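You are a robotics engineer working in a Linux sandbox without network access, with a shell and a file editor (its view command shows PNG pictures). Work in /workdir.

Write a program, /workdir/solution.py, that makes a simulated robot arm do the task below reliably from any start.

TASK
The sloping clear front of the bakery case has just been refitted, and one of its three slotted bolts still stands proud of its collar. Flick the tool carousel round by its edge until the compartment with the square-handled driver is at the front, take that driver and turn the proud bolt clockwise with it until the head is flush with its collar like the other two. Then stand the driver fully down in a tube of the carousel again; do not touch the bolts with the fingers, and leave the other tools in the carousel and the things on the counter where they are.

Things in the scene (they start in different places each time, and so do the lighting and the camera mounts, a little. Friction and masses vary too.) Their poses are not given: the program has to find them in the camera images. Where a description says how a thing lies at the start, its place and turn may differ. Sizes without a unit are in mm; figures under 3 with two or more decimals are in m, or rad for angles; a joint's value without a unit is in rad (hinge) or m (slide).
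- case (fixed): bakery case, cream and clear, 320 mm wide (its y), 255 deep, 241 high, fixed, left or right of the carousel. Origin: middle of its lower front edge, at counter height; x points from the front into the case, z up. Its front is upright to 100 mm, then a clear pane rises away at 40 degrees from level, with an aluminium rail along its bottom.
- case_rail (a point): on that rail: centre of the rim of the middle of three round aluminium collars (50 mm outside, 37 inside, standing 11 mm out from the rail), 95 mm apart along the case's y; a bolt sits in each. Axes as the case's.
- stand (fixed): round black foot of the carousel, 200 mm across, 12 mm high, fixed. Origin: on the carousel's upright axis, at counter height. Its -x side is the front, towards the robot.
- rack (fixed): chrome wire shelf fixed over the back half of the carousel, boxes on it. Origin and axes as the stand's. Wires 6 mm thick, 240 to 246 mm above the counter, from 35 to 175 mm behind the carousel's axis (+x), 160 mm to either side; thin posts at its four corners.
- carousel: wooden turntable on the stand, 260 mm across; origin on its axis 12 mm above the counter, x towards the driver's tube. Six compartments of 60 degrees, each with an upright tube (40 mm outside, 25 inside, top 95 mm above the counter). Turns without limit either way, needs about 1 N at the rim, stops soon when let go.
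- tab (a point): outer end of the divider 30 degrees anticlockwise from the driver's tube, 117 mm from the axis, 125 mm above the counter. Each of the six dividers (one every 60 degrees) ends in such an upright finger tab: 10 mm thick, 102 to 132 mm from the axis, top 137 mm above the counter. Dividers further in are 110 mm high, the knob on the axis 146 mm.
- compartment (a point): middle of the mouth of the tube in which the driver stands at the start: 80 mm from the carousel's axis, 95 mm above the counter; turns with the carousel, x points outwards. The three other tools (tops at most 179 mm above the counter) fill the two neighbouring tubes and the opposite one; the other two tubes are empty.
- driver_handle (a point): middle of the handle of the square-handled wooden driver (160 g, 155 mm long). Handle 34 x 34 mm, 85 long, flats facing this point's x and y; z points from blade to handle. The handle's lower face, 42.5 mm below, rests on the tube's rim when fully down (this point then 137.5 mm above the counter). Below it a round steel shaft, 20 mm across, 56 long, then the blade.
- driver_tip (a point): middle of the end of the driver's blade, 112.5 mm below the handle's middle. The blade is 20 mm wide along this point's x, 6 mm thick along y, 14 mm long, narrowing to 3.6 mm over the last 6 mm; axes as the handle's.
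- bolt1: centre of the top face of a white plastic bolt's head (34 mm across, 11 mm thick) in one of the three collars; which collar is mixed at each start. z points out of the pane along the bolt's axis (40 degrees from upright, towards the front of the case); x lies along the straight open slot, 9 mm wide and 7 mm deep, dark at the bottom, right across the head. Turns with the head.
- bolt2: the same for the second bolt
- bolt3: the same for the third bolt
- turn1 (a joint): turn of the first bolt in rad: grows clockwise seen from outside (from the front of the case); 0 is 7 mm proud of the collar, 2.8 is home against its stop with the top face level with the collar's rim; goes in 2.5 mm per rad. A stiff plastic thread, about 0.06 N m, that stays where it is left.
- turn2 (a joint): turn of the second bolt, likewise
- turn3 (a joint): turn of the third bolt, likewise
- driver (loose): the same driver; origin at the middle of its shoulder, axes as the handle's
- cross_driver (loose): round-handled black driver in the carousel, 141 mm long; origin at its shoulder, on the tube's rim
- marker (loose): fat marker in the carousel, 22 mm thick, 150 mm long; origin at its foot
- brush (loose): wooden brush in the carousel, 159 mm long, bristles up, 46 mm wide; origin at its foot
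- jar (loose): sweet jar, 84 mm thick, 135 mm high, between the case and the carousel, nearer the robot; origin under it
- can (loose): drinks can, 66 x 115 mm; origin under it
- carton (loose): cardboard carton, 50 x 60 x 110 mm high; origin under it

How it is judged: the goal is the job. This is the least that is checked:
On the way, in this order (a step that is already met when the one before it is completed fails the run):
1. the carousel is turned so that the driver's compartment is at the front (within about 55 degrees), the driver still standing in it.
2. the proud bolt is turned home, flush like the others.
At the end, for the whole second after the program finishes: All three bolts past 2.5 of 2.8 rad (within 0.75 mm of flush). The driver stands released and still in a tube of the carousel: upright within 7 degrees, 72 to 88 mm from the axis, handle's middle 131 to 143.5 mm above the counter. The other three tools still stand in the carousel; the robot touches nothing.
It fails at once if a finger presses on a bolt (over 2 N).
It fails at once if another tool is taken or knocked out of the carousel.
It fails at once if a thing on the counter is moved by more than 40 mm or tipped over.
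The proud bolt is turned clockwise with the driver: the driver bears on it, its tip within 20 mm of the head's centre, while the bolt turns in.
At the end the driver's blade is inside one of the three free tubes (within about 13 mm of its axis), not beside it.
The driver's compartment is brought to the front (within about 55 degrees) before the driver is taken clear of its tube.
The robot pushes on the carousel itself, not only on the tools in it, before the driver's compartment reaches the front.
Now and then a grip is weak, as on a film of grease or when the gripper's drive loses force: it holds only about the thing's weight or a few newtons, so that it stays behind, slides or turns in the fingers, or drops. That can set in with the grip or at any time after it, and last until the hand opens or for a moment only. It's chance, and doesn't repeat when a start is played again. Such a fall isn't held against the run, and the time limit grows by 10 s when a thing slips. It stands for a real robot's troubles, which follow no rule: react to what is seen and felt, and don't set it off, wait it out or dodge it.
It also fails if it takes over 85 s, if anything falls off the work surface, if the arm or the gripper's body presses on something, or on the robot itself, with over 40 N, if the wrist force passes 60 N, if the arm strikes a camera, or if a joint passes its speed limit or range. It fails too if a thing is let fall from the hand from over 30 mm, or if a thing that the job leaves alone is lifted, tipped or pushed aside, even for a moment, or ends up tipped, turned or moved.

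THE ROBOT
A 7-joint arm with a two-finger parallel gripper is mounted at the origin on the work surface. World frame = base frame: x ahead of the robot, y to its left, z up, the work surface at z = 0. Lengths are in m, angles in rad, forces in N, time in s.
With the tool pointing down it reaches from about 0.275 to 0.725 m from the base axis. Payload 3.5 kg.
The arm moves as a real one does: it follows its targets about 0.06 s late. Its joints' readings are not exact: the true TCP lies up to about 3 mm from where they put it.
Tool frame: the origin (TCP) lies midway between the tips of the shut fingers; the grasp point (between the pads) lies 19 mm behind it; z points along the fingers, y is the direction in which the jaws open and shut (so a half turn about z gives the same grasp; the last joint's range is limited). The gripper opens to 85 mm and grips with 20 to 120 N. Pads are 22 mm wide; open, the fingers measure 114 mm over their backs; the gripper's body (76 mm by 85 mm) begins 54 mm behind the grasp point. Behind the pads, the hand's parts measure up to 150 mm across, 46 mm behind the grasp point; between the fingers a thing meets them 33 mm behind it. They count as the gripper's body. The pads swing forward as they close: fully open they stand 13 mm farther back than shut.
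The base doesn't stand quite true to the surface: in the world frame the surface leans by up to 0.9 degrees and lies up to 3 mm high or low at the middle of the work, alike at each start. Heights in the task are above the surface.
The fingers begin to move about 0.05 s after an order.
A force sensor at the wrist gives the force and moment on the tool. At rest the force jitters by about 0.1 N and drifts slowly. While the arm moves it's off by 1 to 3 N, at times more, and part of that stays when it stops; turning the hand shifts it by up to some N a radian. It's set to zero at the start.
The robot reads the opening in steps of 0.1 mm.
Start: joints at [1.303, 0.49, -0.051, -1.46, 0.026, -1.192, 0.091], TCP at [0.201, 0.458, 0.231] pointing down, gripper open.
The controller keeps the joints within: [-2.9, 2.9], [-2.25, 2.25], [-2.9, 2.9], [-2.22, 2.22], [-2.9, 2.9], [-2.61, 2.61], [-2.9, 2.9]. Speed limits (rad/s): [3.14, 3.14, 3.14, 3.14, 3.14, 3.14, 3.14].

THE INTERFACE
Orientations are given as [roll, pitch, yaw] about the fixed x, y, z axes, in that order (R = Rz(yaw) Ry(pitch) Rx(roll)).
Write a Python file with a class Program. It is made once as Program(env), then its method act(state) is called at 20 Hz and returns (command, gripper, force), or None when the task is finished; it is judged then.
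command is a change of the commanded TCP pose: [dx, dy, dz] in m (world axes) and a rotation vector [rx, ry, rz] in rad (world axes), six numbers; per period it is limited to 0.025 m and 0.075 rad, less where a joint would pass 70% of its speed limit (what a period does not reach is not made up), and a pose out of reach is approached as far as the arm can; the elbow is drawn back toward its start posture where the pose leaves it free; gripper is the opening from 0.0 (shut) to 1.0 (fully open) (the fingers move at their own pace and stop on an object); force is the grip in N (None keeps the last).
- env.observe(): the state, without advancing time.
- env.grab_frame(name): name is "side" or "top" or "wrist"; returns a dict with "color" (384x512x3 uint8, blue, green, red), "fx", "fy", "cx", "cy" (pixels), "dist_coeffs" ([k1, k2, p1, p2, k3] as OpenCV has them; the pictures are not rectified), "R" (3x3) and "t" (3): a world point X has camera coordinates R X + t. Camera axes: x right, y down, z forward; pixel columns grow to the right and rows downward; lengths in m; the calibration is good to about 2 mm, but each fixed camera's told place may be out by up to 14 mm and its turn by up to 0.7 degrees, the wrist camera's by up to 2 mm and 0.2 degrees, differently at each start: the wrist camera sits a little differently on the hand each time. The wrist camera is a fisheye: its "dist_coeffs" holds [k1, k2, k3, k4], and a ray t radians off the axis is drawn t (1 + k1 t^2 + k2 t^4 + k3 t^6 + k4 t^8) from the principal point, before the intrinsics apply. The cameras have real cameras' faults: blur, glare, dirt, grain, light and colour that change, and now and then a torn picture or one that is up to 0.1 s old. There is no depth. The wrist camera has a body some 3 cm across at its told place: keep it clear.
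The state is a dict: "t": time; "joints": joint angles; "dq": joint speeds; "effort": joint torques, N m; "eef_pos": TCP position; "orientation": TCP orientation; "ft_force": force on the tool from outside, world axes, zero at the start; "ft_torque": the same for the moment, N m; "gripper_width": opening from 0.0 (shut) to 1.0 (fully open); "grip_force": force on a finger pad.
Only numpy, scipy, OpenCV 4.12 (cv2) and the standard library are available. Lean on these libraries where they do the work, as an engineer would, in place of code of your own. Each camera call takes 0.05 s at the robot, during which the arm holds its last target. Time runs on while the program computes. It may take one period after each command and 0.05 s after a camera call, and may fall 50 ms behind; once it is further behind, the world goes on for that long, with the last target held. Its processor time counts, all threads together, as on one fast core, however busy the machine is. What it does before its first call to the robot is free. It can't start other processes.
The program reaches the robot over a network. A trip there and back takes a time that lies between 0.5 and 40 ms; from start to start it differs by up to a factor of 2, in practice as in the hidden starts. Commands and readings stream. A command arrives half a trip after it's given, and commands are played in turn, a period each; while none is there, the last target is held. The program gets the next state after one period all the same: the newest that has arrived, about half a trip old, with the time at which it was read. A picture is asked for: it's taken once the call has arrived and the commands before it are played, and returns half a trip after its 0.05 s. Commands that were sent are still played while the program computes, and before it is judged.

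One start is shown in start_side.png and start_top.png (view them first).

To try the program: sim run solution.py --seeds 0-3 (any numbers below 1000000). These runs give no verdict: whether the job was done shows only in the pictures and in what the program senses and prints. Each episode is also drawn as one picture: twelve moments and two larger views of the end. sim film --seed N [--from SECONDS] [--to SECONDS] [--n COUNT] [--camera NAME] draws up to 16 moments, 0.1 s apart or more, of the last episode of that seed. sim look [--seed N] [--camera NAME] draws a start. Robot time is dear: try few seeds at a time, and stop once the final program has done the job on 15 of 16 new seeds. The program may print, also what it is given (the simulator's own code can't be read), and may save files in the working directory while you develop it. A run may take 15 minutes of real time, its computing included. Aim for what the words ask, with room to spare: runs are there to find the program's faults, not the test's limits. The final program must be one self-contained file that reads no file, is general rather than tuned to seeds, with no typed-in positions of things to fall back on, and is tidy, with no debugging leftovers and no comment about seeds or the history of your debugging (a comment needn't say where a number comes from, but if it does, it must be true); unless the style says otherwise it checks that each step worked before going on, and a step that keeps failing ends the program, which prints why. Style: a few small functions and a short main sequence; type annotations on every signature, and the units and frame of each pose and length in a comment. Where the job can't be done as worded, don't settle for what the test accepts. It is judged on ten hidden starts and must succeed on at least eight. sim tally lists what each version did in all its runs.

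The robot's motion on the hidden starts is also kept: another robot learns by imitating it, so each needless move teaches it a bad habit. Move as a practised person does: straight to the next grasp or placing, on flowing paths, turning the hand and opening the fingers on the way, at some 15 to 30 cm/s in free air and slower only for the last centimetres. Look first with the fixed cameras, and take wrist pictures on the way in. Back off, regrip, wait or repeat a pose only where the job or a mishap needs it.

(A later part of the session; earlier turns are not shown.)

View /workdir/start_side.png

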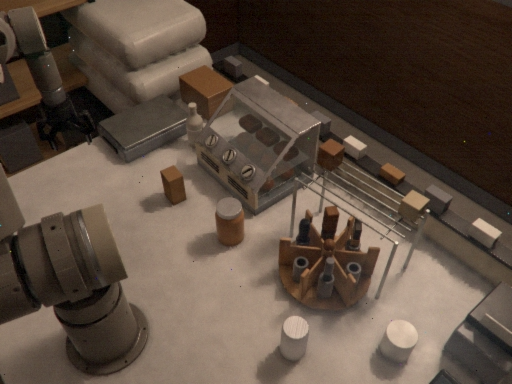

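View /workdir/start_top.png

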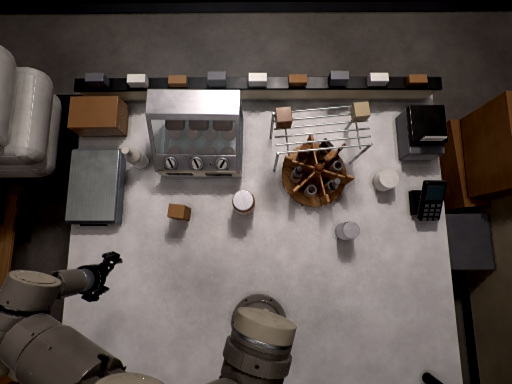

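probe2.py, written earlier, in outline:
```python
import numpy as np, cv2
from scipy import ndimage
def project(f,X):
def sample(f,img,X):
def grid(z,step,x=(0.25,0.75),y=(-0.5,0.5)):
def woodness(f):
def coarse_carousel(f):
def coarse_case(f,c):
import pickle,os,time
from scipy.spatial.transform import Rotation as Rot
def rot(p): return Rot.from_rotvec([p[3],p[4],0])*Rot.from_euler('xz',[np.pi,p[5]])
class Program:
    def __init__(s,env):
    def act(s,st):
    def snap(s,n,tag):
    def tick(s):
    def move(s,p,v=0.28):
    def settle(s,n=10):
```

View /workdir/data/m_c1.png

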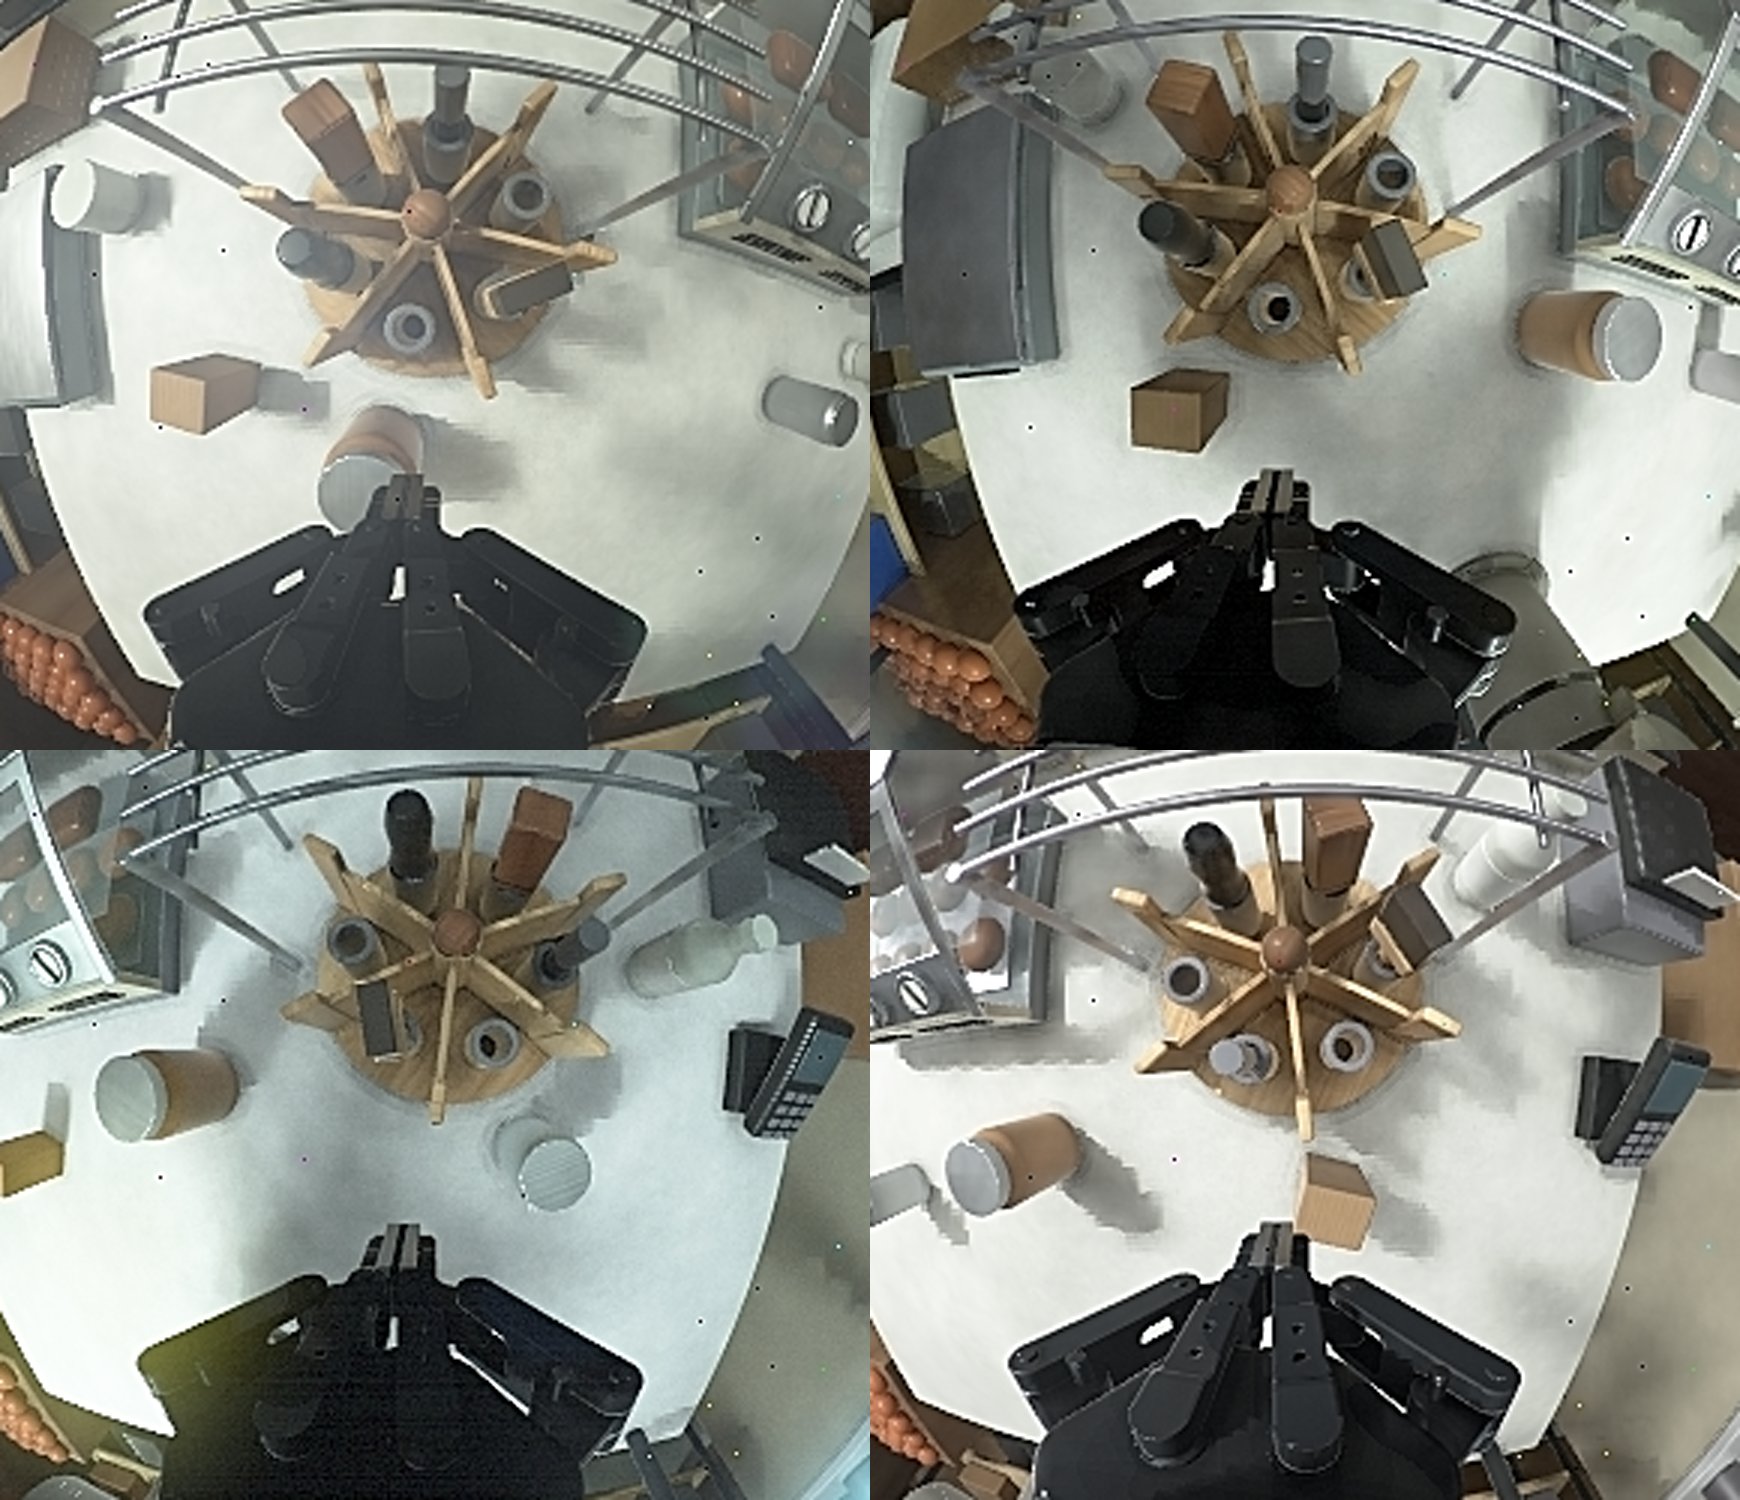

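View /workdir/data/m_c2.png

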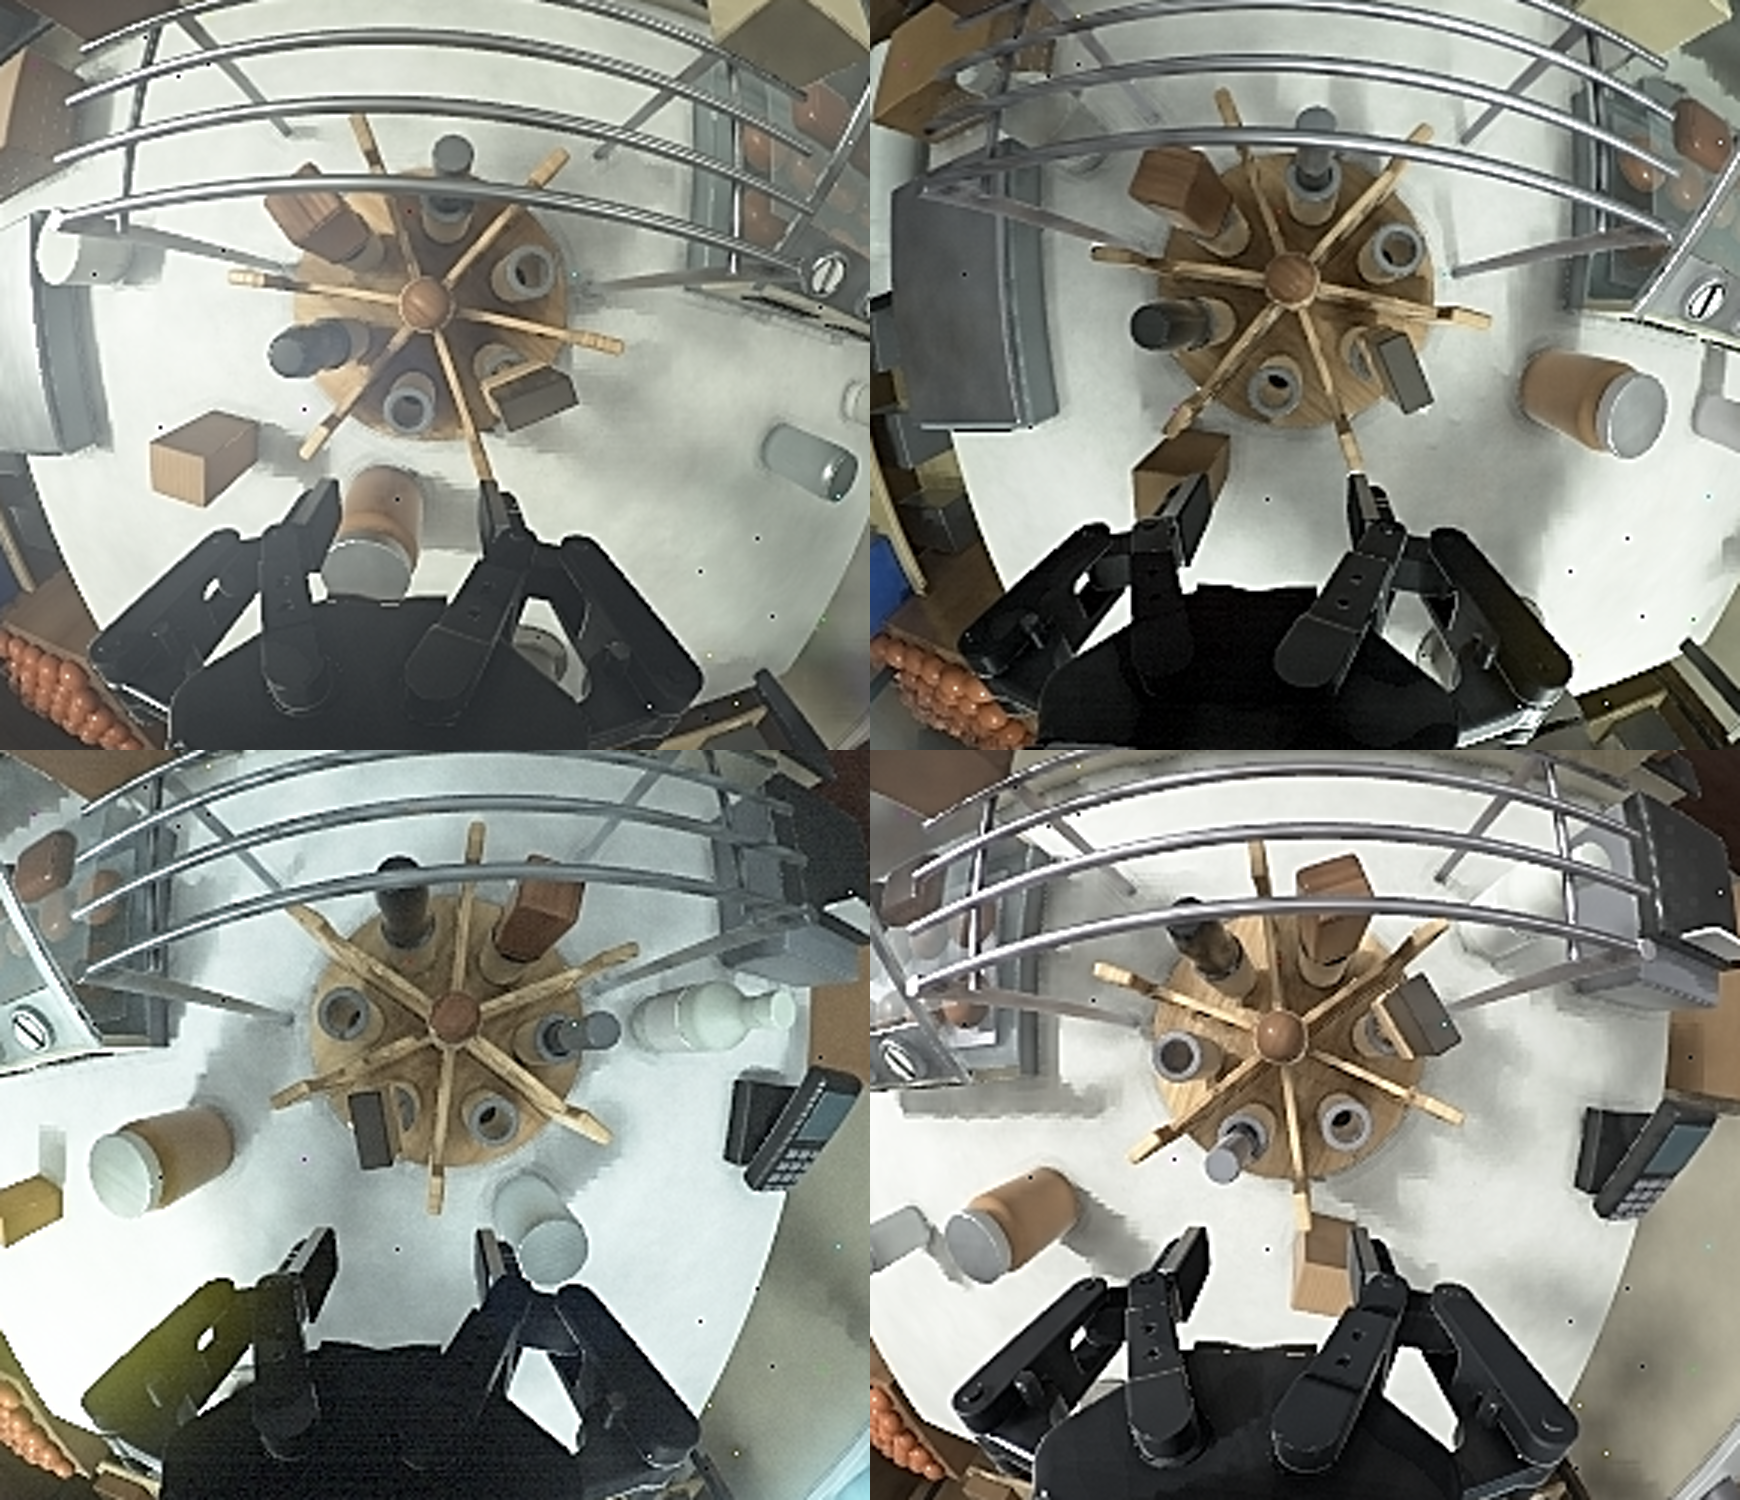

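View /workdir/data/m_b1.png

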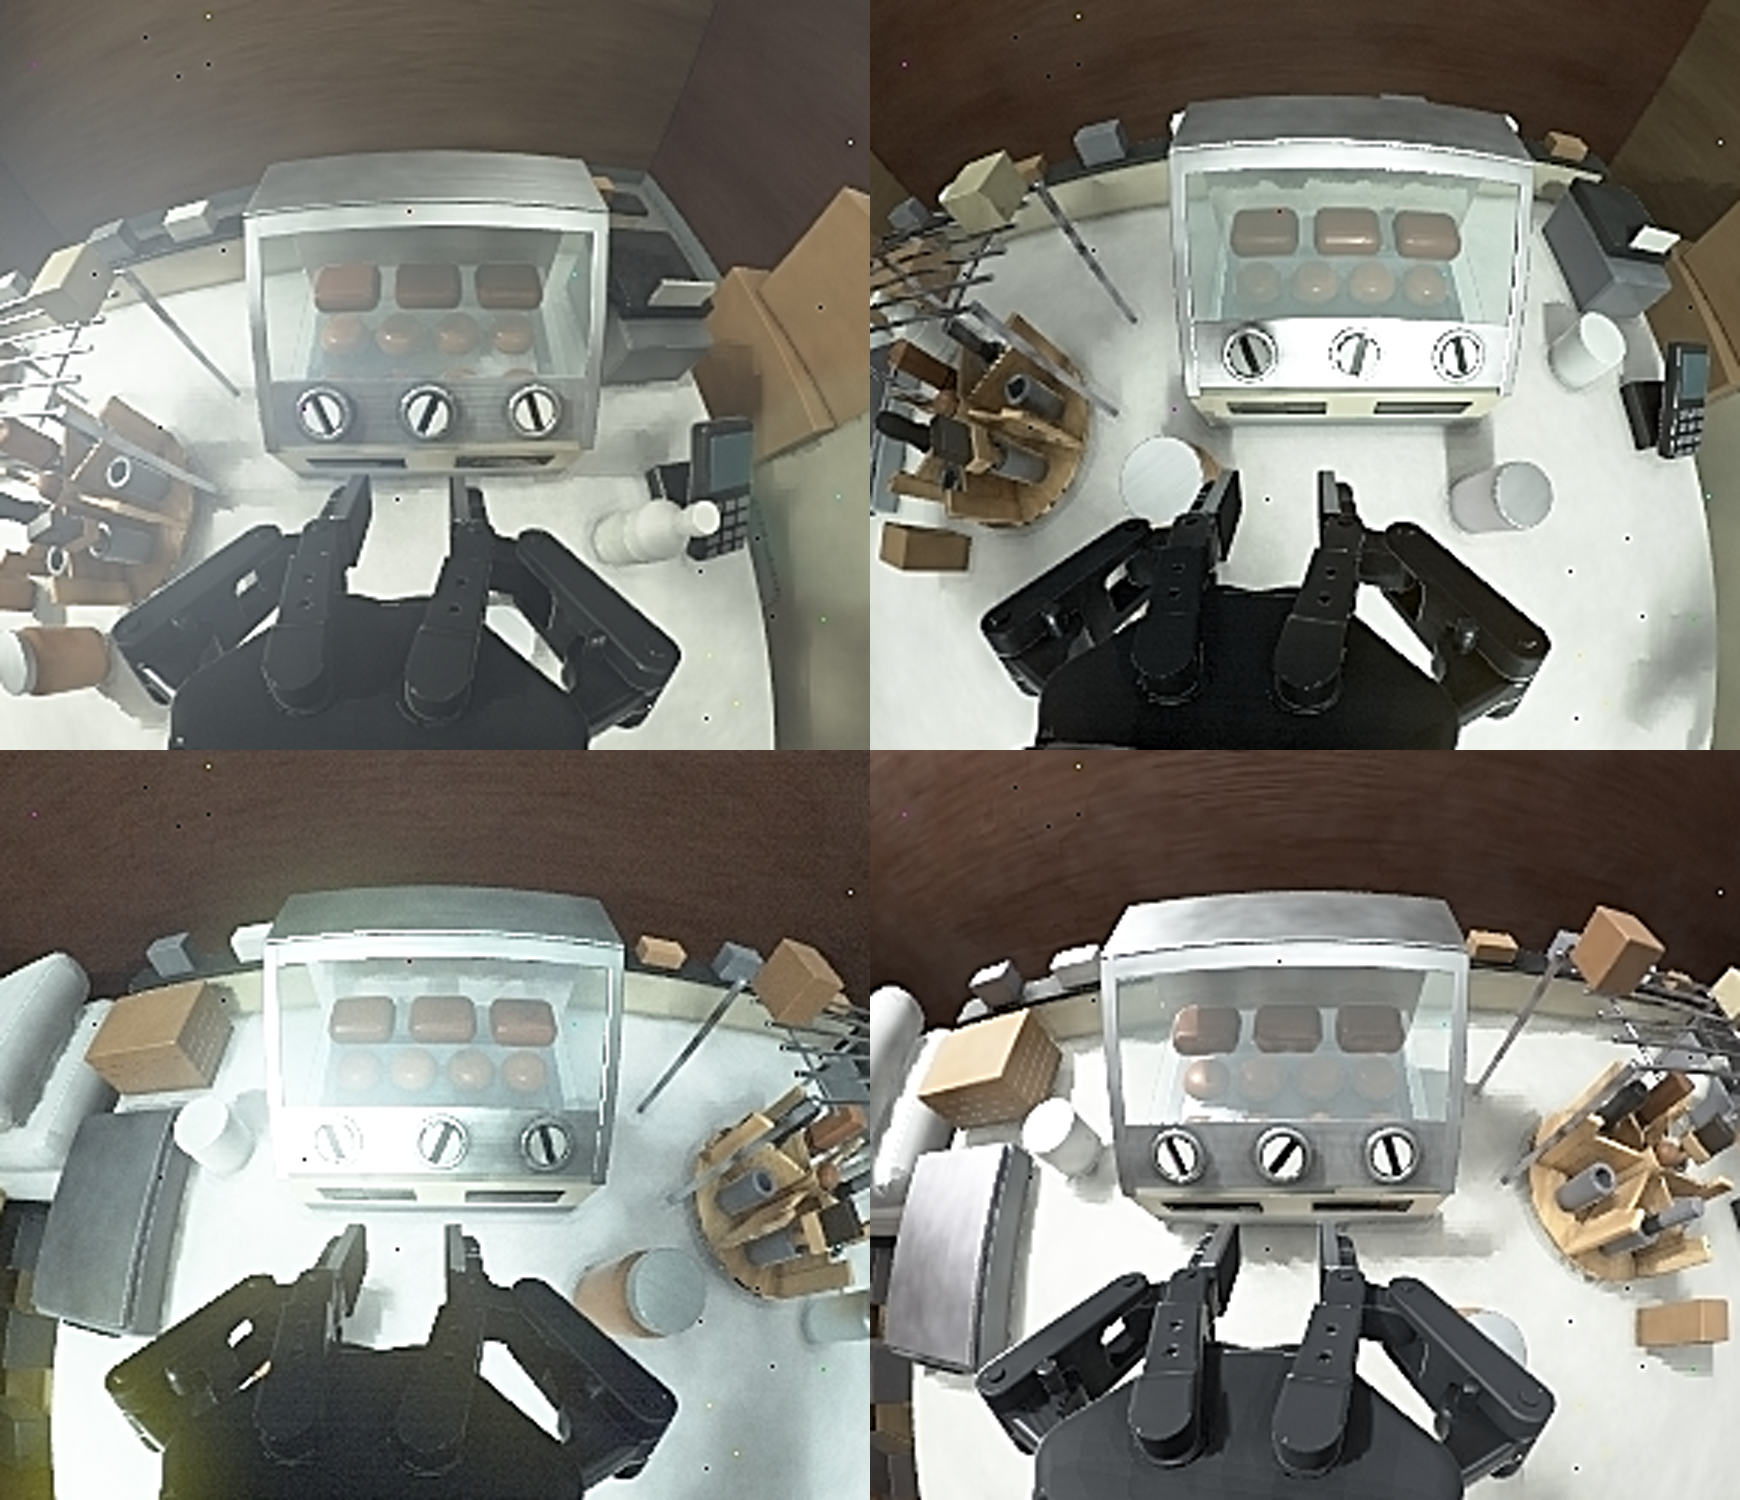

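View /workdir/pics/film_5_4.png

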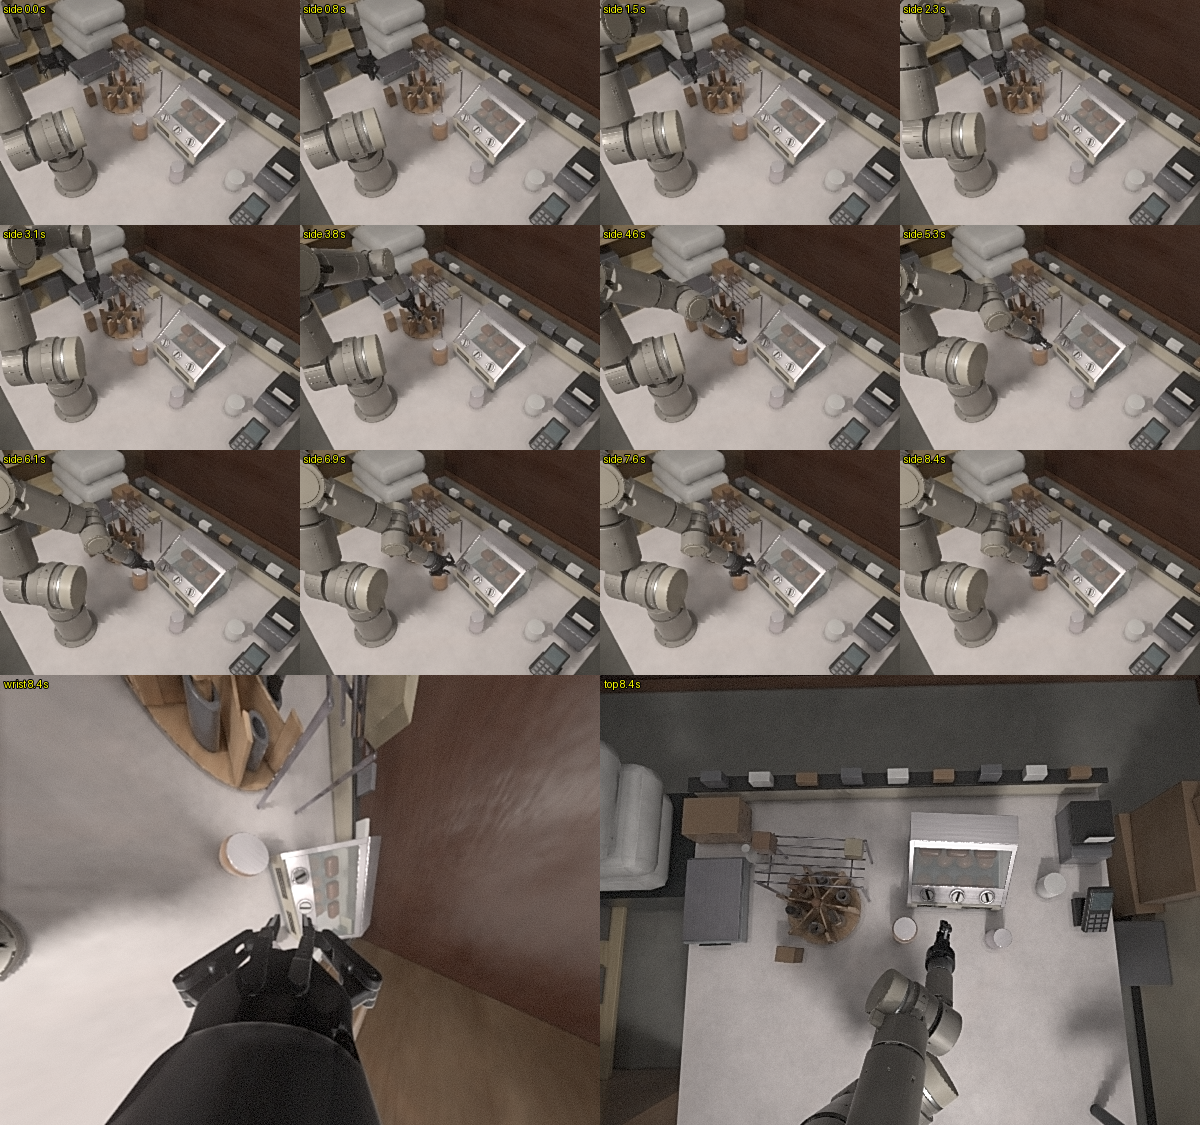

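```bash
cd /workdir; cat > t3.py <<'E'
import pickle,numpy as np
from scipy.spatial.transform import Rotation as Rot
from scipy.optimize import least_squares
from probe2 import rot
np.set_printoptions(precision=4,suppress=True,linewidth=200)
Q=[];P=[];O=[]
for k in range(4):
    log,fr=pickle.load(open(f'data/q{k}.pkl','rb'))
    for st,c,g in log: Q.append(st['joints']);P.append(st['eef_pos']);O.append(st['orientation'])
    print(k, log[0][0]['joints'],log[0][0]['eef_pos'],log[0][0]['orientation'])
    if k in(1,2):
      for i in list(range(0,6))+list(range(6,len(log),4)):
        st,c,g=log[i]; c=log[max(i-3,0)][1]*.6+.4*log[max(i-2,0)][1]
        print(round(st['t'],2),((st['eef_pos']-c[:3])*1000).round(1),((Rot.from_euler('xyz',st['orientation'])*rot(c).inv()).as_rotvec()*1000).round(0),st['joints'].round(2),st['dq'].round(1),st['ft_force'].round(1))
Q,P,O=map(np.array,(Q,P,O))
def fk(q,p):
    R=Rot.identity(len(q)); x=np.zeros((len(q),3)); sg=[1,1,1,-1,1,-1,1]
    for j in range(7):
        x=x+R.apply(p[3*j:3*j+3]); R=R*Rot.from_euler('zy'[j%2],sg[j]*q[:,j])
    return x+R.apply(p[21:24]),R
r=least_squares(lambda p:np.r_[(fk(Q,p)[0]-P).ravel(),1e-4*p],np.zeros(24))
print(r.x.reshape(-1,3),np.abs(r.fun).max()); print((fk(Q,r.x)[1].inv()*Rot.from_euler('xyz',O)).as_rotvec()[::60])
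E
python3 t3.py
```

```text
0 [ 1.3035  0.4978 -0.0488 -1.4666  0.0267 -1.1922  0.0911] [0.1982 0.4548 0.2252] [-3.1415  0.0145  1.1593]
1 [ 1.3035  0.4978 -0.0488 -1.4665  0.0267 -1.1923  0.0911] [0.1982 0.4548 0.2252] [-3.1415  0.0145  1.1593]
0.0 [-0.2  0.2 -0. ] [-0.  0.  2.] [ 1.3   0.5  -0.05 -1.47  0.03 -1.19  0.09] [ 0.  0.  0. -0.  0. -0.  0.] [0. 0. 0.]
0.18 [-0.2  0.2 -0. ] [-0.  0.  1.] [ 1.3   0.5  -0.05 -1.47  0.03 -1.19  0.09] [-0.  0. -0. -0.  0. -0. -0.] [0.5 0.  0.2]
0.23 [-0.1  0.2  0.1] [ 0. -0.  1.] [ 1.3   0.5  -0.05 -1.47  0.03 -1.19  0.09] [-0. -0. -0.  0.  0.  0.  0.] [ 0.5 -0.  -0.2]
0.28 [-0.3  0.5  0.1] [ 0. -0.  1.] [ 1.3   0.5  -0.05 -1.47  0.03 -1.19  0.09] [ 0.  -0.  -0.  -0.   0.   0.   0.1] [-0.1  0.   0.4]
0.33 [-0.4  1.7  0.8] [ 2. -1.  1.] [ 1.3   0.5  -0.05 -1.47  0.03 -1.19  0.1 ] [-0.  -0.1 -0.1 -0.   0.   0.   0.2] [-0.8  0.6 -0.7]
0.38 [-0.   2.9  2.2] [ 6. -3. -1.] [ 1.3   0.49 -0.06 -1.47  0.03 -1.19  0.12] [-0.  -0.1 -0.2 -0.1  0.1  0.1  0.3] [-1.9  1.7 -0.4]
0.43 [0.6 3.2 3.3] [ 8. -4. -3.] [ 1.3   0.49 -0.07 -1.48  0.04 -1.18  0.13] [-0.1 -0.1 -0.3 -0.2  0.1  0.1  0.5] [-0.8  2.1  0.6]
0.63 [2.2 1.1 4.2] [ 6. -8. -7.] [ 1.28  0.46 -0.15 -1.52  0.07 -1.16  0.25] [-0.1 -0.1 -0.4 -0.2  0.1  0.1  0.6] [ 0.1 -0.1  0.2]
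0.83 [2.2 1.2 4.5] [  4. -10.  -7.] [ 1.24  0.45 -0.22 -1.56  0.09 -1.14  0.37] [-0.2 -0.1 -0.3 -0.1  0.1  0.1  0.6] [1.1 0.8 0.4]
1.03 [2.1 1.4 4.6] [  2. -11.  -7.] [ 1.2   0.44 -0.28 -1.58  0.12 -1.13  0.49] [-0.3 -0.  -0.3 -0.1  0.1  0.   0.6] [0.6 1.  0.3]
1.23 [2.1 1.6 5.3] [  0. -12.  -7.] [ 1.14  0.44 -0.33 -1.59  0.14 -1.13  0.6 ] [-0.3 -0.  -0.2 -0.   0.1  0.   0.5] [ 1.1 -0.2  0. ]
1.43 [2.7 1.1 6. ] [ -2. -14.  -5.] [ 1.09  0.44 -0.36 -1.59  0.16 -1.13  0.68] [-0.1 -0.  -0.  -0.   0.   0.   0.2] [ 2.1 -0.1  0.3]
1.63 [1.3 3.4 4.8] [ -1. -12.  -1.] [ 1.08  0.44 -0.35 -1.6   0.15 -1.12  0.69] [-0.  -0.   0.1 -0.  -0.1  0.   0. ] [-0.2  0.5 -0.2]
1.98 [1.4 2.9 6.1] [  0. -13.  -1.] [ 1.06  0.44 -0.34 -1.6   0.15 -1.12  0.69] [-0.2  0.   0.1  0.  -0.   0.  -0.1] [-0.3  0.8  0.4]
2.18 [2.5 3.1 6.5] [  1. -14.  -1.] [ 0.97  0.49 -0.3  -1.54  0.14 -1.12  0.65] [-0.6  0.4  0.2  0.4 -0.   0.  -0.3] [0.6 1.  1.2]
2.38 [3.2 1.9 4.4] [ -2. -13.  -5.] [ 0.9   0.53 -0.27 -1.5   0.14 -1.12  0.62] [-0.1  0.   0.1  0.  -0.   0.  -0. ] [ 1.5  0.5 -0.4]
2.67 [2.  4.  6.6] [  1. -15.   1.] [ 0.9   0.52 -0.25 -1.5   0.13 -1.12  0.62] [-0. -0.  0. -0. -0.  0.  0.] [0.3 0.8 0.3]
2.87 [2.5 2.3 5.2] [ -2. -13.  -4.] [ 0.9   0.51 -0.25 -1.51  0.12 -1.13  0.64] [ 0.1 -0.2 -0.  -0.1 -0.1 -0.2  0.2] [ 1.4  0.2 -1.8]
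3.07 [1.5 4.2 7.6] [  2. -15.   0.] [ 0.96  0.42 -0.26 -1.53  0.1  -1.19  0.69] [ 0.4 -0.5 -0.1 -0.1 -0.1 -0.3  0.3] [ 0.1  1.  -0.3]
3.27 [2.4 5.  9.1] [  6. -20.   4.] [ 1.02  0.33 -0.3  -1.61  0.06 -1.17  0.71] [ 0.2 -0.5 -0.4 -0.7 -0.3  0.5  0. ] [1.2 2.  1. ]
3.47 [2.  1.7 7.7] [  3. -18.  -2.] [ 1.06  0.24 -0.38 -1.77 -0.01 -1.04  0.71] [ 0.2 -0.4 -0.4 -0.8 -0.4  0.6 -0. ] [ 1.   0.4 -1. ]
3.67 [2.2 1.7 7.8] [  4. -19.  -2.] [ 1.1   0.15 -0.46 -1.91 -0.1  -0.92  0.72] [ 0.2 -0.4 -0.4 -0.7 -0.5  0.6  0.1] [-0.7  0.5 -0.9]
3.87 [2.3 1.6 7.7] [  5. -19.  -2.] [ 1.13  0.06 -0.55 -2.05 -0.22 -0.79  0.76] [ 0.1 -0.5 -0.4 -0.7 -0.7  0.6  0.2] [ 0.1  1.  -0.2]
4.07 [2.3 1.6 7.5] [  7. -20.  -2.] [ 1.15 -0.03 -0.64 -2.18 -0.38 -0.67  0.81] [ 0.2 -0.4 -0.7 -0.6 -0.9  0.6  0.3] [-0.5  1.3 -1.6]
4.27 [-3.9 23.5  0.7] [22. 33.  5.] [ 1.46 -0.   -0.97 -2.22 -0.41 -0.57  0.85] [ 1.9  0.9 -2.1  0.   1.1  0.8 -0.9] [-0.1  0.1 -1.9]
4.47 [-5.8 37.7 -0.7] [ 4. 59. 13.] [ 1.44  0.17 -1.15 -2.22 -0.09 -0.38  0.46] [-1.3  0.2  0.2  0.   1.3  0.7 -2.2] [ 0.   2.5 -0.6]
4.74 [-7.7 42.2 -0.8] [ 6. 72.  8.] [ 1.06  0.11 -1.02 -2.22  0.09 -0.28  0.06] [-2.1 -0.5  1.2  0.   0.5  0.2 -1.4] [ 1.3 -1.3  0.6]
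4.94 [-8.3 54.8 -0.8] [15. 83.  9.] [ 0.66  0.03 -0.77 -2.22  0.18 -0.29 -0.2 ] [-1.  -0.2  0.6  0.   0.4 -0.1 -0.7] [ 0.3  1.  -0.5]
5.36 [-8.5 54.  -2. ] [ 8. 89. 11.] [ 0.63  0.04 -0.75 -2.22  0.2  -0.29 -0.23] [ 0.  0. -0.  0.  0. -0. -0.] [0.2 1.1 0. ]
5.56 [-7.6 55.  -1.9] [ 2. 89. 15.] [ 0.64  0.04 -0.76 -2.22  0.21 -0.29 -0.27] [ 0.2  0.1 -0.1 -0.   0.   0.1 -0.5] [ 0.5  1.3 -0.4]
5.76 [-7.  54.6 -1.5] [-14.  88.   6.] [ 0.69  0.09 -0.8  -2.22  0.23 -0.25 -0.46] [ 0.2  0.3 -0.2  0.   0.2  0.2 -1.2] [0.8 0.6 0.3]
5.96 [-6.3 54.9 -1.4] [-30.  83.  -7.] [ 0.72  0.14 -0.82 -2.22  0.28 -0.22 -0.71] [ 0.1  0.2 -0.1  0.   0.3  0.2 -1.4] [ 0.1  0.3 -0.5]
6.16 [-5.8 55.1 -1.1] [-45.  74. -18.] [ 0.73  0.18 -0.82 -2.22  0.35 -0.18 -1.  ] [ 0.   0.2  0.   0.   0.4  0.2 -1.5] [ 0.3 -0.  -1.3]
6.36 [-5.9 54.7 -0.9] [-58.  60. -28.] [ 0.72  0.21 -0.82 -2.22  0.44 -0.15 -1.31] [-0.1  0.1  0.1 -0.   0.5  0.2 -1.6] [-0.9  0.  -0.4]
6.56 [-5.8 54.9 -1. ] [-69.  44. -35.] [ 0.68  0.22 -0.79 -2.22  0.55 -0.12 -1.65] [-0.3  0.   0.2 -0.   0.6  0.1 -1.8] [0.7 0.8 0.1]
6.76 [-6.  54.8 -1.7] [-71.  30. -45.] [ 0.62  0.22 -0.75 -2.22  0.65 -0.1  -1.96] [-0.2 -0.   0.2 -0.   0.3  0.  -1. ] [ 0.4  0.9 -0.9]
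6.96 [-6.5 54.3 -1.7] [-71.  27. -48.] [ 0.6   0.22 -0.74 -2.22  0.67 -0.1  -2.03] [-0. -0. -0. -0.  0.  0. -0.] [ 0.6 -0.3  0.2]
2 [ 1.3035  0.4978 -0.0488 -1.4666  0.0267 -1.1922  0.0911] [0.1982 0.4548 0.2252] [-3.1415  0.0145  1.1593]
0.0 [-0.1  0.3 -0. ] [-0.  0.  1.] [ 1.3   0.5  -0.05 -1.47  0.03 -1.19  0.09] [-0.  0.  0. -0.  0.  0.  0.] [0. 0. 0.]
0.17 [-0.1  0.3 -0. ] [-0.  0.  1.] [ 1.3   0.5  -0.05 -1.47  0.03 -1.19  0.09] [ 0.  0.  0. -0.  0. -0.  0.] [-0.   0.1 -0. ]
0.23 [0.  0.3 0.1] [ 0. -0.  0.] [ 1.3   0.5  -0.05 -1.47  0.03 -1.19  0.09] [-0. -0. -0.  0. -0.  0. -0.] [ 0.1 -0.1 -0.3]
0.28 [0.  0.8 0.3] [ 1. -0.  1.] [ 1.3   0.5  -0.05 -1.47  0.03 -1.19  0.09] [ 0. -0. -0. -0.  0.  0. -0.] [-0.1  1.  -0.5]
0.33 [0.3 1.6 1.1] [ 3. -2.  2.] [ 1.3   0.49 -0.05 -1.47  0.03 -1.19  0.09] [ 0.  -0.1 -0.1 -0.2  0.   0.1  0. ] [-0.   1.9  0.4]
0.38 [0.7 1.9 2.1] [ 6. -3.  1.] [ 1.3   0.48 -0.06 -1.49  0.03 -1.18  0.09] [-0.  -0.2 -0.2 -0.3  0.1  0.2  0. ] [-1.1  1.6 -0.5]
0.42 [1.1 1.2 2.9] [ 8. -4. -1.] [ 1.3   0.47 -0.07 -1.51  0.04 -1.17  0.09] [-0.  -0.3 -0.3 -0.5  0.1  0.2  0. ] [-0.   1.6  1. ]
0.62 [ 2.3 -2.1  4.4] [ 7. -6. -6.] [ 1.29  0.4  -0.14 -1.62  0.06 -1.13  0.09] [-0.1 -0.3 -0.3 -0.6  0.1  0.2 -0. ] [-0.1  1.  -0. ]
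0.82 [ 2.3 -1.9  5.1] [ 8. -7. -7.] [ 1.27  0.34 -0.21 -1.72  0.07 -1.09  0.09] [-0.1 -0.3 -0.3 -0.5  0.1  0.2 -0.1] [-0.2  0.1 -0.3]
1.02 [ 2.3 -1.8  5.4] [ 8. -8. -7.] [ 1.24  0.28 -0.27 -1.81  0.08 -1.07  0.07] [-0.2 -0.3 -0.3 -0.4  0.   0.1 -0.1] [-0.6 -0.1  0.1]
1.23 [ 2.2 -1.7  5.7] [ 8. -9. -7.] [ 1.19  0.23 -0.34 -1.87  0.08 -1.05  0.04] [-0.3 -0.2 -0.3 -0.3  0.   0.1 -0.2] [-1.   0.2  0.3]
1.43 [ 2.1 -1.5  5.9] [  8. -10.  -7.] [ 1.11  0.2  -0.4  -1.92  0.08 -1.04 -0.01] [-0.4 -0.1 -0.3 -0.2  0.   0.  -0.3] [ 1.8  1.  -0.6]
1.62 [ 2.  -1.2  6. ] [  8. -11.  -7.] [ 1.01  0.18 -0.46 -1.94  0.09 -1.03 -0.08] [-0.6 -0.  -0.3 -0.1  0.   0.  -0.4] [-0.8  0.9 -0.6]
1.82 [ 0.6 -1.5  5.8] [  9. -10.  -7.] [ 0.88  0.19 -0.5  -1.94  0.1  -1.03 -0.18] [-0.8  0.1 -0.2  0.   0.1  0.  -0.6] [-0.3  0.7  1.3]
2.02 [ 1.2 -0.7  5.7] [  8. -13.  -7.] [ 0.71  0.22 -0.53 -1.92  0.13 -1.03 -0.3 ] [-0.9  0.2 -0.1  0.2  0.1 -0.  -0.6] [-0.3  0.1 -0.3]
2.23 [ 1.1 -0.4  5.6] [  6. -13.  -8.] [ 0.51  0.26 -0.54 -1.87  0.16 -1.04 -0.42] [-1.   0.3  0.   0.3  0.2 -0.1 -0.6] [ 1.8  1.6 -0.2]
2.42 [ 0.6 -1.   5.7] [  4. -13. -11.] [ 0.31  0.32 -0.53 -1.8   0.19 -1.06 -0.53] [-1.   0.3  0.1  0.4  0.1 -0.1 -0.4] [-0.6 -0.5  0.1]
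2.62 [ 0.6 -0.6  5.5] [  3. -13. -11.] [ 0.12  0.38 -0.5  -1.72  0.21 -1.08 -0.6 ] [-0.9  0.3  0.2  0.5  0.1 -0.2 -0.3] [-0.5  0.9  1.3]
2.83 [ 0.6 -0.2  5.2] [  2. -12. -11.] [-0.06  0.45 -0.46 -1.62  0.23 -1.12 -0.64] [-0.8  0.3  0.2  0.5  0.  -0.2 -0.1] [-0.6 -0.3  0.8]
3.02 [0.5 1.4 4.3] [  2. -12.  -8.] [-0.17  0.49 -0.43 -1.54  0.23 -1.14 -0.64] [-0.2  0.1  0.1  0.1 -0.  -0.   0. ] [ 0.2 -1.4  0.4]
3.23 [2.4 4.2 5.5] [  1. -13.  -0.] [-0.18  0.49 -0.41 -1.54  0.21 -1.14 -0.63] [-0.  -0.1  0.1 -0.  -0.1 -0.   0.1] [0.2 0.4 0.1]
3.57 [1.6 3.9 6. ] [  1. -13.  -3.] [-0.19  0.48 -0.39 -1.54  0.2  -1.14 -0.62] [-0.1  0.   0.2  0.1 -0.   0.   0.1] [-2.3  0.3 -0.8]
3.77 [5.7 3.8 5.5] [  0. -16.  -1.] [-0.21  0.54 -0.33 -1.48  0.19 -1.14 -0.58] [-0.1  0.4  0.3  0.4 -0.1  0.   0.2] [ 0.   1.  -0.4]
3.97 [3.8 4.  4. ] [  1. -13.   1.] [-0.22  0.57 -0.29 -1.44  0.18 -1.14 -0.54] [-0.1 -0.   0.1  0.  -0.1 -0.   0.1] [ 0.3  0.3 -0.7]
4.23 [2.2 3.2 6.6] [  0. -15.  -1.] [-0.23  0.56 -0.28 -1.44  0.17 -1.14 -0.54] [-0. -0.  0. -0. -0. -0.  0.] [-0.5 -0.1 -0.1]
4.43 [1.4 3.8 5.9] [  1. -12.  -1.] [-0.24  0.54 -0.27 -1.45  0.16 -1.15 -0.53] [-0.  -0.3 -0.  -0.1 -0.1 -0.2 -0. ] [ 0.5 -0.1 -1. ]
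4.63 [0.7 3.5 9.2] [ -0. -17.  -3.] [-0.24  0.46 -0.28 -1.48  0.14 -1.21 -0.54] [ 0.  -0.5 -0.1 -0.2 -0.1 -0.2  0. ] [ 0.8 -0.1  0.8]
4.83 [1.6 3.  9.2] [ -4. -23.  -7.] [-0.18  0.36 -0.3  -1.56  0.14 -1.19 -0.5 ] [ 0.6 -0.5 -0.1 -0.7  0.1  0.5  0.4] [-1.  -1.   1.2]
5.03 [2.1 6.3 7.8] [ -0. -23.  -4.] [-0.03  0.26 -0.32 -1.69  0.14 -1.06 -0.39] [ 0.8 -0.5 -0.  -0.7 -0.   0.6  0.7] [-1.3 -0.4  1. ]
5.23 [2.4 6.4 8.2] [  1. -24.  -5.] [ 0.14  0.17 -0.32 -1.82  0.11 -0.93 -0.22] [ 0.9 -0.4 -0.  -0.6 -0.3  0.7  1. ] [-0.2  1.9 -0.6]
5.43 [2.1 4.8 8.6] [  2. -25.  -9.] [ 0.33  0.09 -0.32 -1.95  0.03 -0.79  0.01] [ 1.  -0.3  0.1 -0.6 -0.6  0.7  1.4] [-0.5 -0.3 -1.3]
5.63 [2.7 4.7 9. ] [  4. -26.  -9.] [ 0.52  0.04 -0.29 -2.07 -0.13 -0.64  0.33] [ 0.9 -0.2  0.2 -0.6 -1.1  0.7  1.8] [0.  1.1 0.1]
5.83 [2.9 5.9 9.6] [  6. -26.  -5.] [ 0.71  0.03 -0.28 -2.19 -0.39 -0.51  0.75] [ 1.3  0.1 -0.3 -0.4 -1.5  0.6  2.2] [-0.5  0.3 -0. ]
6.03 [ 3.4  3.5 10.3] [ 13. -24.  -7.] [ 1.09  0.15 -0.52 -2.22 -0.66 -0.38  1.18] [ 2.   1.  -1.4  0.  -1.1  0.7  2. ] [-0.6 -1.5  1.5]
6.3 [1.1 2.3 6.9] [ 10. -15. -12.] [ 1.4   0.37 -0.75 -2.21 -0.84 -0.24  1.54] [ 1.   0.8 -0.8  0.1 -0.4  0.7  1.1] [-1.5 -6.8  0.1]
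6.5 [2.2 3.  5.7] [ -6. -13.   4.] [ 1.54  0.57 -0.87 -2.18 -0.83 -0.12  1.65] [ 0.3  0.5 -0.2  0.1  0.4  0.2  0. ] [-0.6  0.8 -1.3]
6.7 [1.5 1.8 6. ] [  2. -10.   1.] [ 1.55  0.59 -0.88 -2.17 -0.76 -0.11  1.61] [ 0.   0.  -0.   0.   0.3  0.  -0.3] [-1.1 -0.2 -0.1]
7.11 [2.1 1.  6.2] [ -3. -11.   3.] [ 1.56  0.6  -0.89 -2.16 -0.7  -0.12  1.54] [-0.   0.1 -0.   0.   0.1  0.  -0.5] [-1.2  0.9  0.2]
7.31 [2.7 3.7 7. ] [ -6. -13.  15.] [ 1.55  0.61 -0.89 -2.16 -0.72 -0.09  1.39] [-0.1  0.1 -0.  -0.  -0.2  0.2 -1. ] [-1.3 -0.   0.5]
7.51 [2.7 3.4 6.8] [ -4. -12.  16.] [ 1.53  0.63 -0.89 -2.16 -0.75 -0.05  1.19] [-0.1  0.1 -0.  -0.  -0.2  0.2 -1. ] [-0.9 -0.9  0.6]
7.71 [2.8 3.5 6.9] [ -3. -11.  18.] [ 1.51  0.65 -0.9  -2.17 -0.78 -0.02  0.98] [-0.1  0.1 -0.  -0.  -0.1  0.2 -1.1] [-0.3 -0.   0.3]
7.91 [2.9 3.6 6.8] [ -1. -10.  20.] [ 1.49  0.67 -0.9  -2.17 -0.79  0.01  0.76] [-0.1  0.1 -0.   0.  -0.1  0.2 -1.1] [-0.8 -0.2  0.7]
8.11 [2.5 3.  6.4] [-1. -7. 20.] [ 1.47  0.69 -0.9  -2.17 -0.8   0.04  0.53] [-0.1  0.1 -0.   0.  -0.   0.1 -1.1] [-0.2  0.4  0.5]
8.31 [2.2 1.  6.2] [-0. -4. 15.] [ 1.45  0.71 -0.9  -2.17 -0.8   0.06  0.31] [-0.1  0.   0.   0.   0.1  0.  -0.9] [-0.6  0.8  0.6]
8.51 [2.2 1.1 5.9] [ 6. -3.  7.] [ 1.45  0.71 -0.89 -2.16 -0.74  0.05  0.18] [ 0.  -0.   0.1  0.1  0.4 -0.1 -0.4] [-0.2  0.3  0.5]
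3 [ 1.3035  0.4978 -0.0488 -1.4666  0.0268 -1.1923  0.0911] [0.1982 0.4548 0.2252] [-3.1415  0.0145  1.1593]
[[ 0.     -0.      0.1724]
 [ 0.      0.0597  0.1724]
 [-0.      0.0597  0.2083]
 [ 0.     -0.0497  0.2083]
 [-0.     -0.0497  0.1656]
 [ 0.     -0.038   0.1656]
 [-0.     -0.038   0.1805]
 [ 0.      0.      0.1805]] 2.0834499976498615e-05
[[-0.      0.      3.1416]
 [ 0.     -0.      3.1416]
 [ 0.     -0.      3.1416]
 [-0.      0.      3.1416]
 [ 0.     -0.      3.1416]
 [ 0.      0.      3.1416]
 [ 0.      0.      3.1416]
 [ 0.      0.      3.1416]
 [-0.      0.      3.1416]
 [-0.      0.      3.1416]]
```

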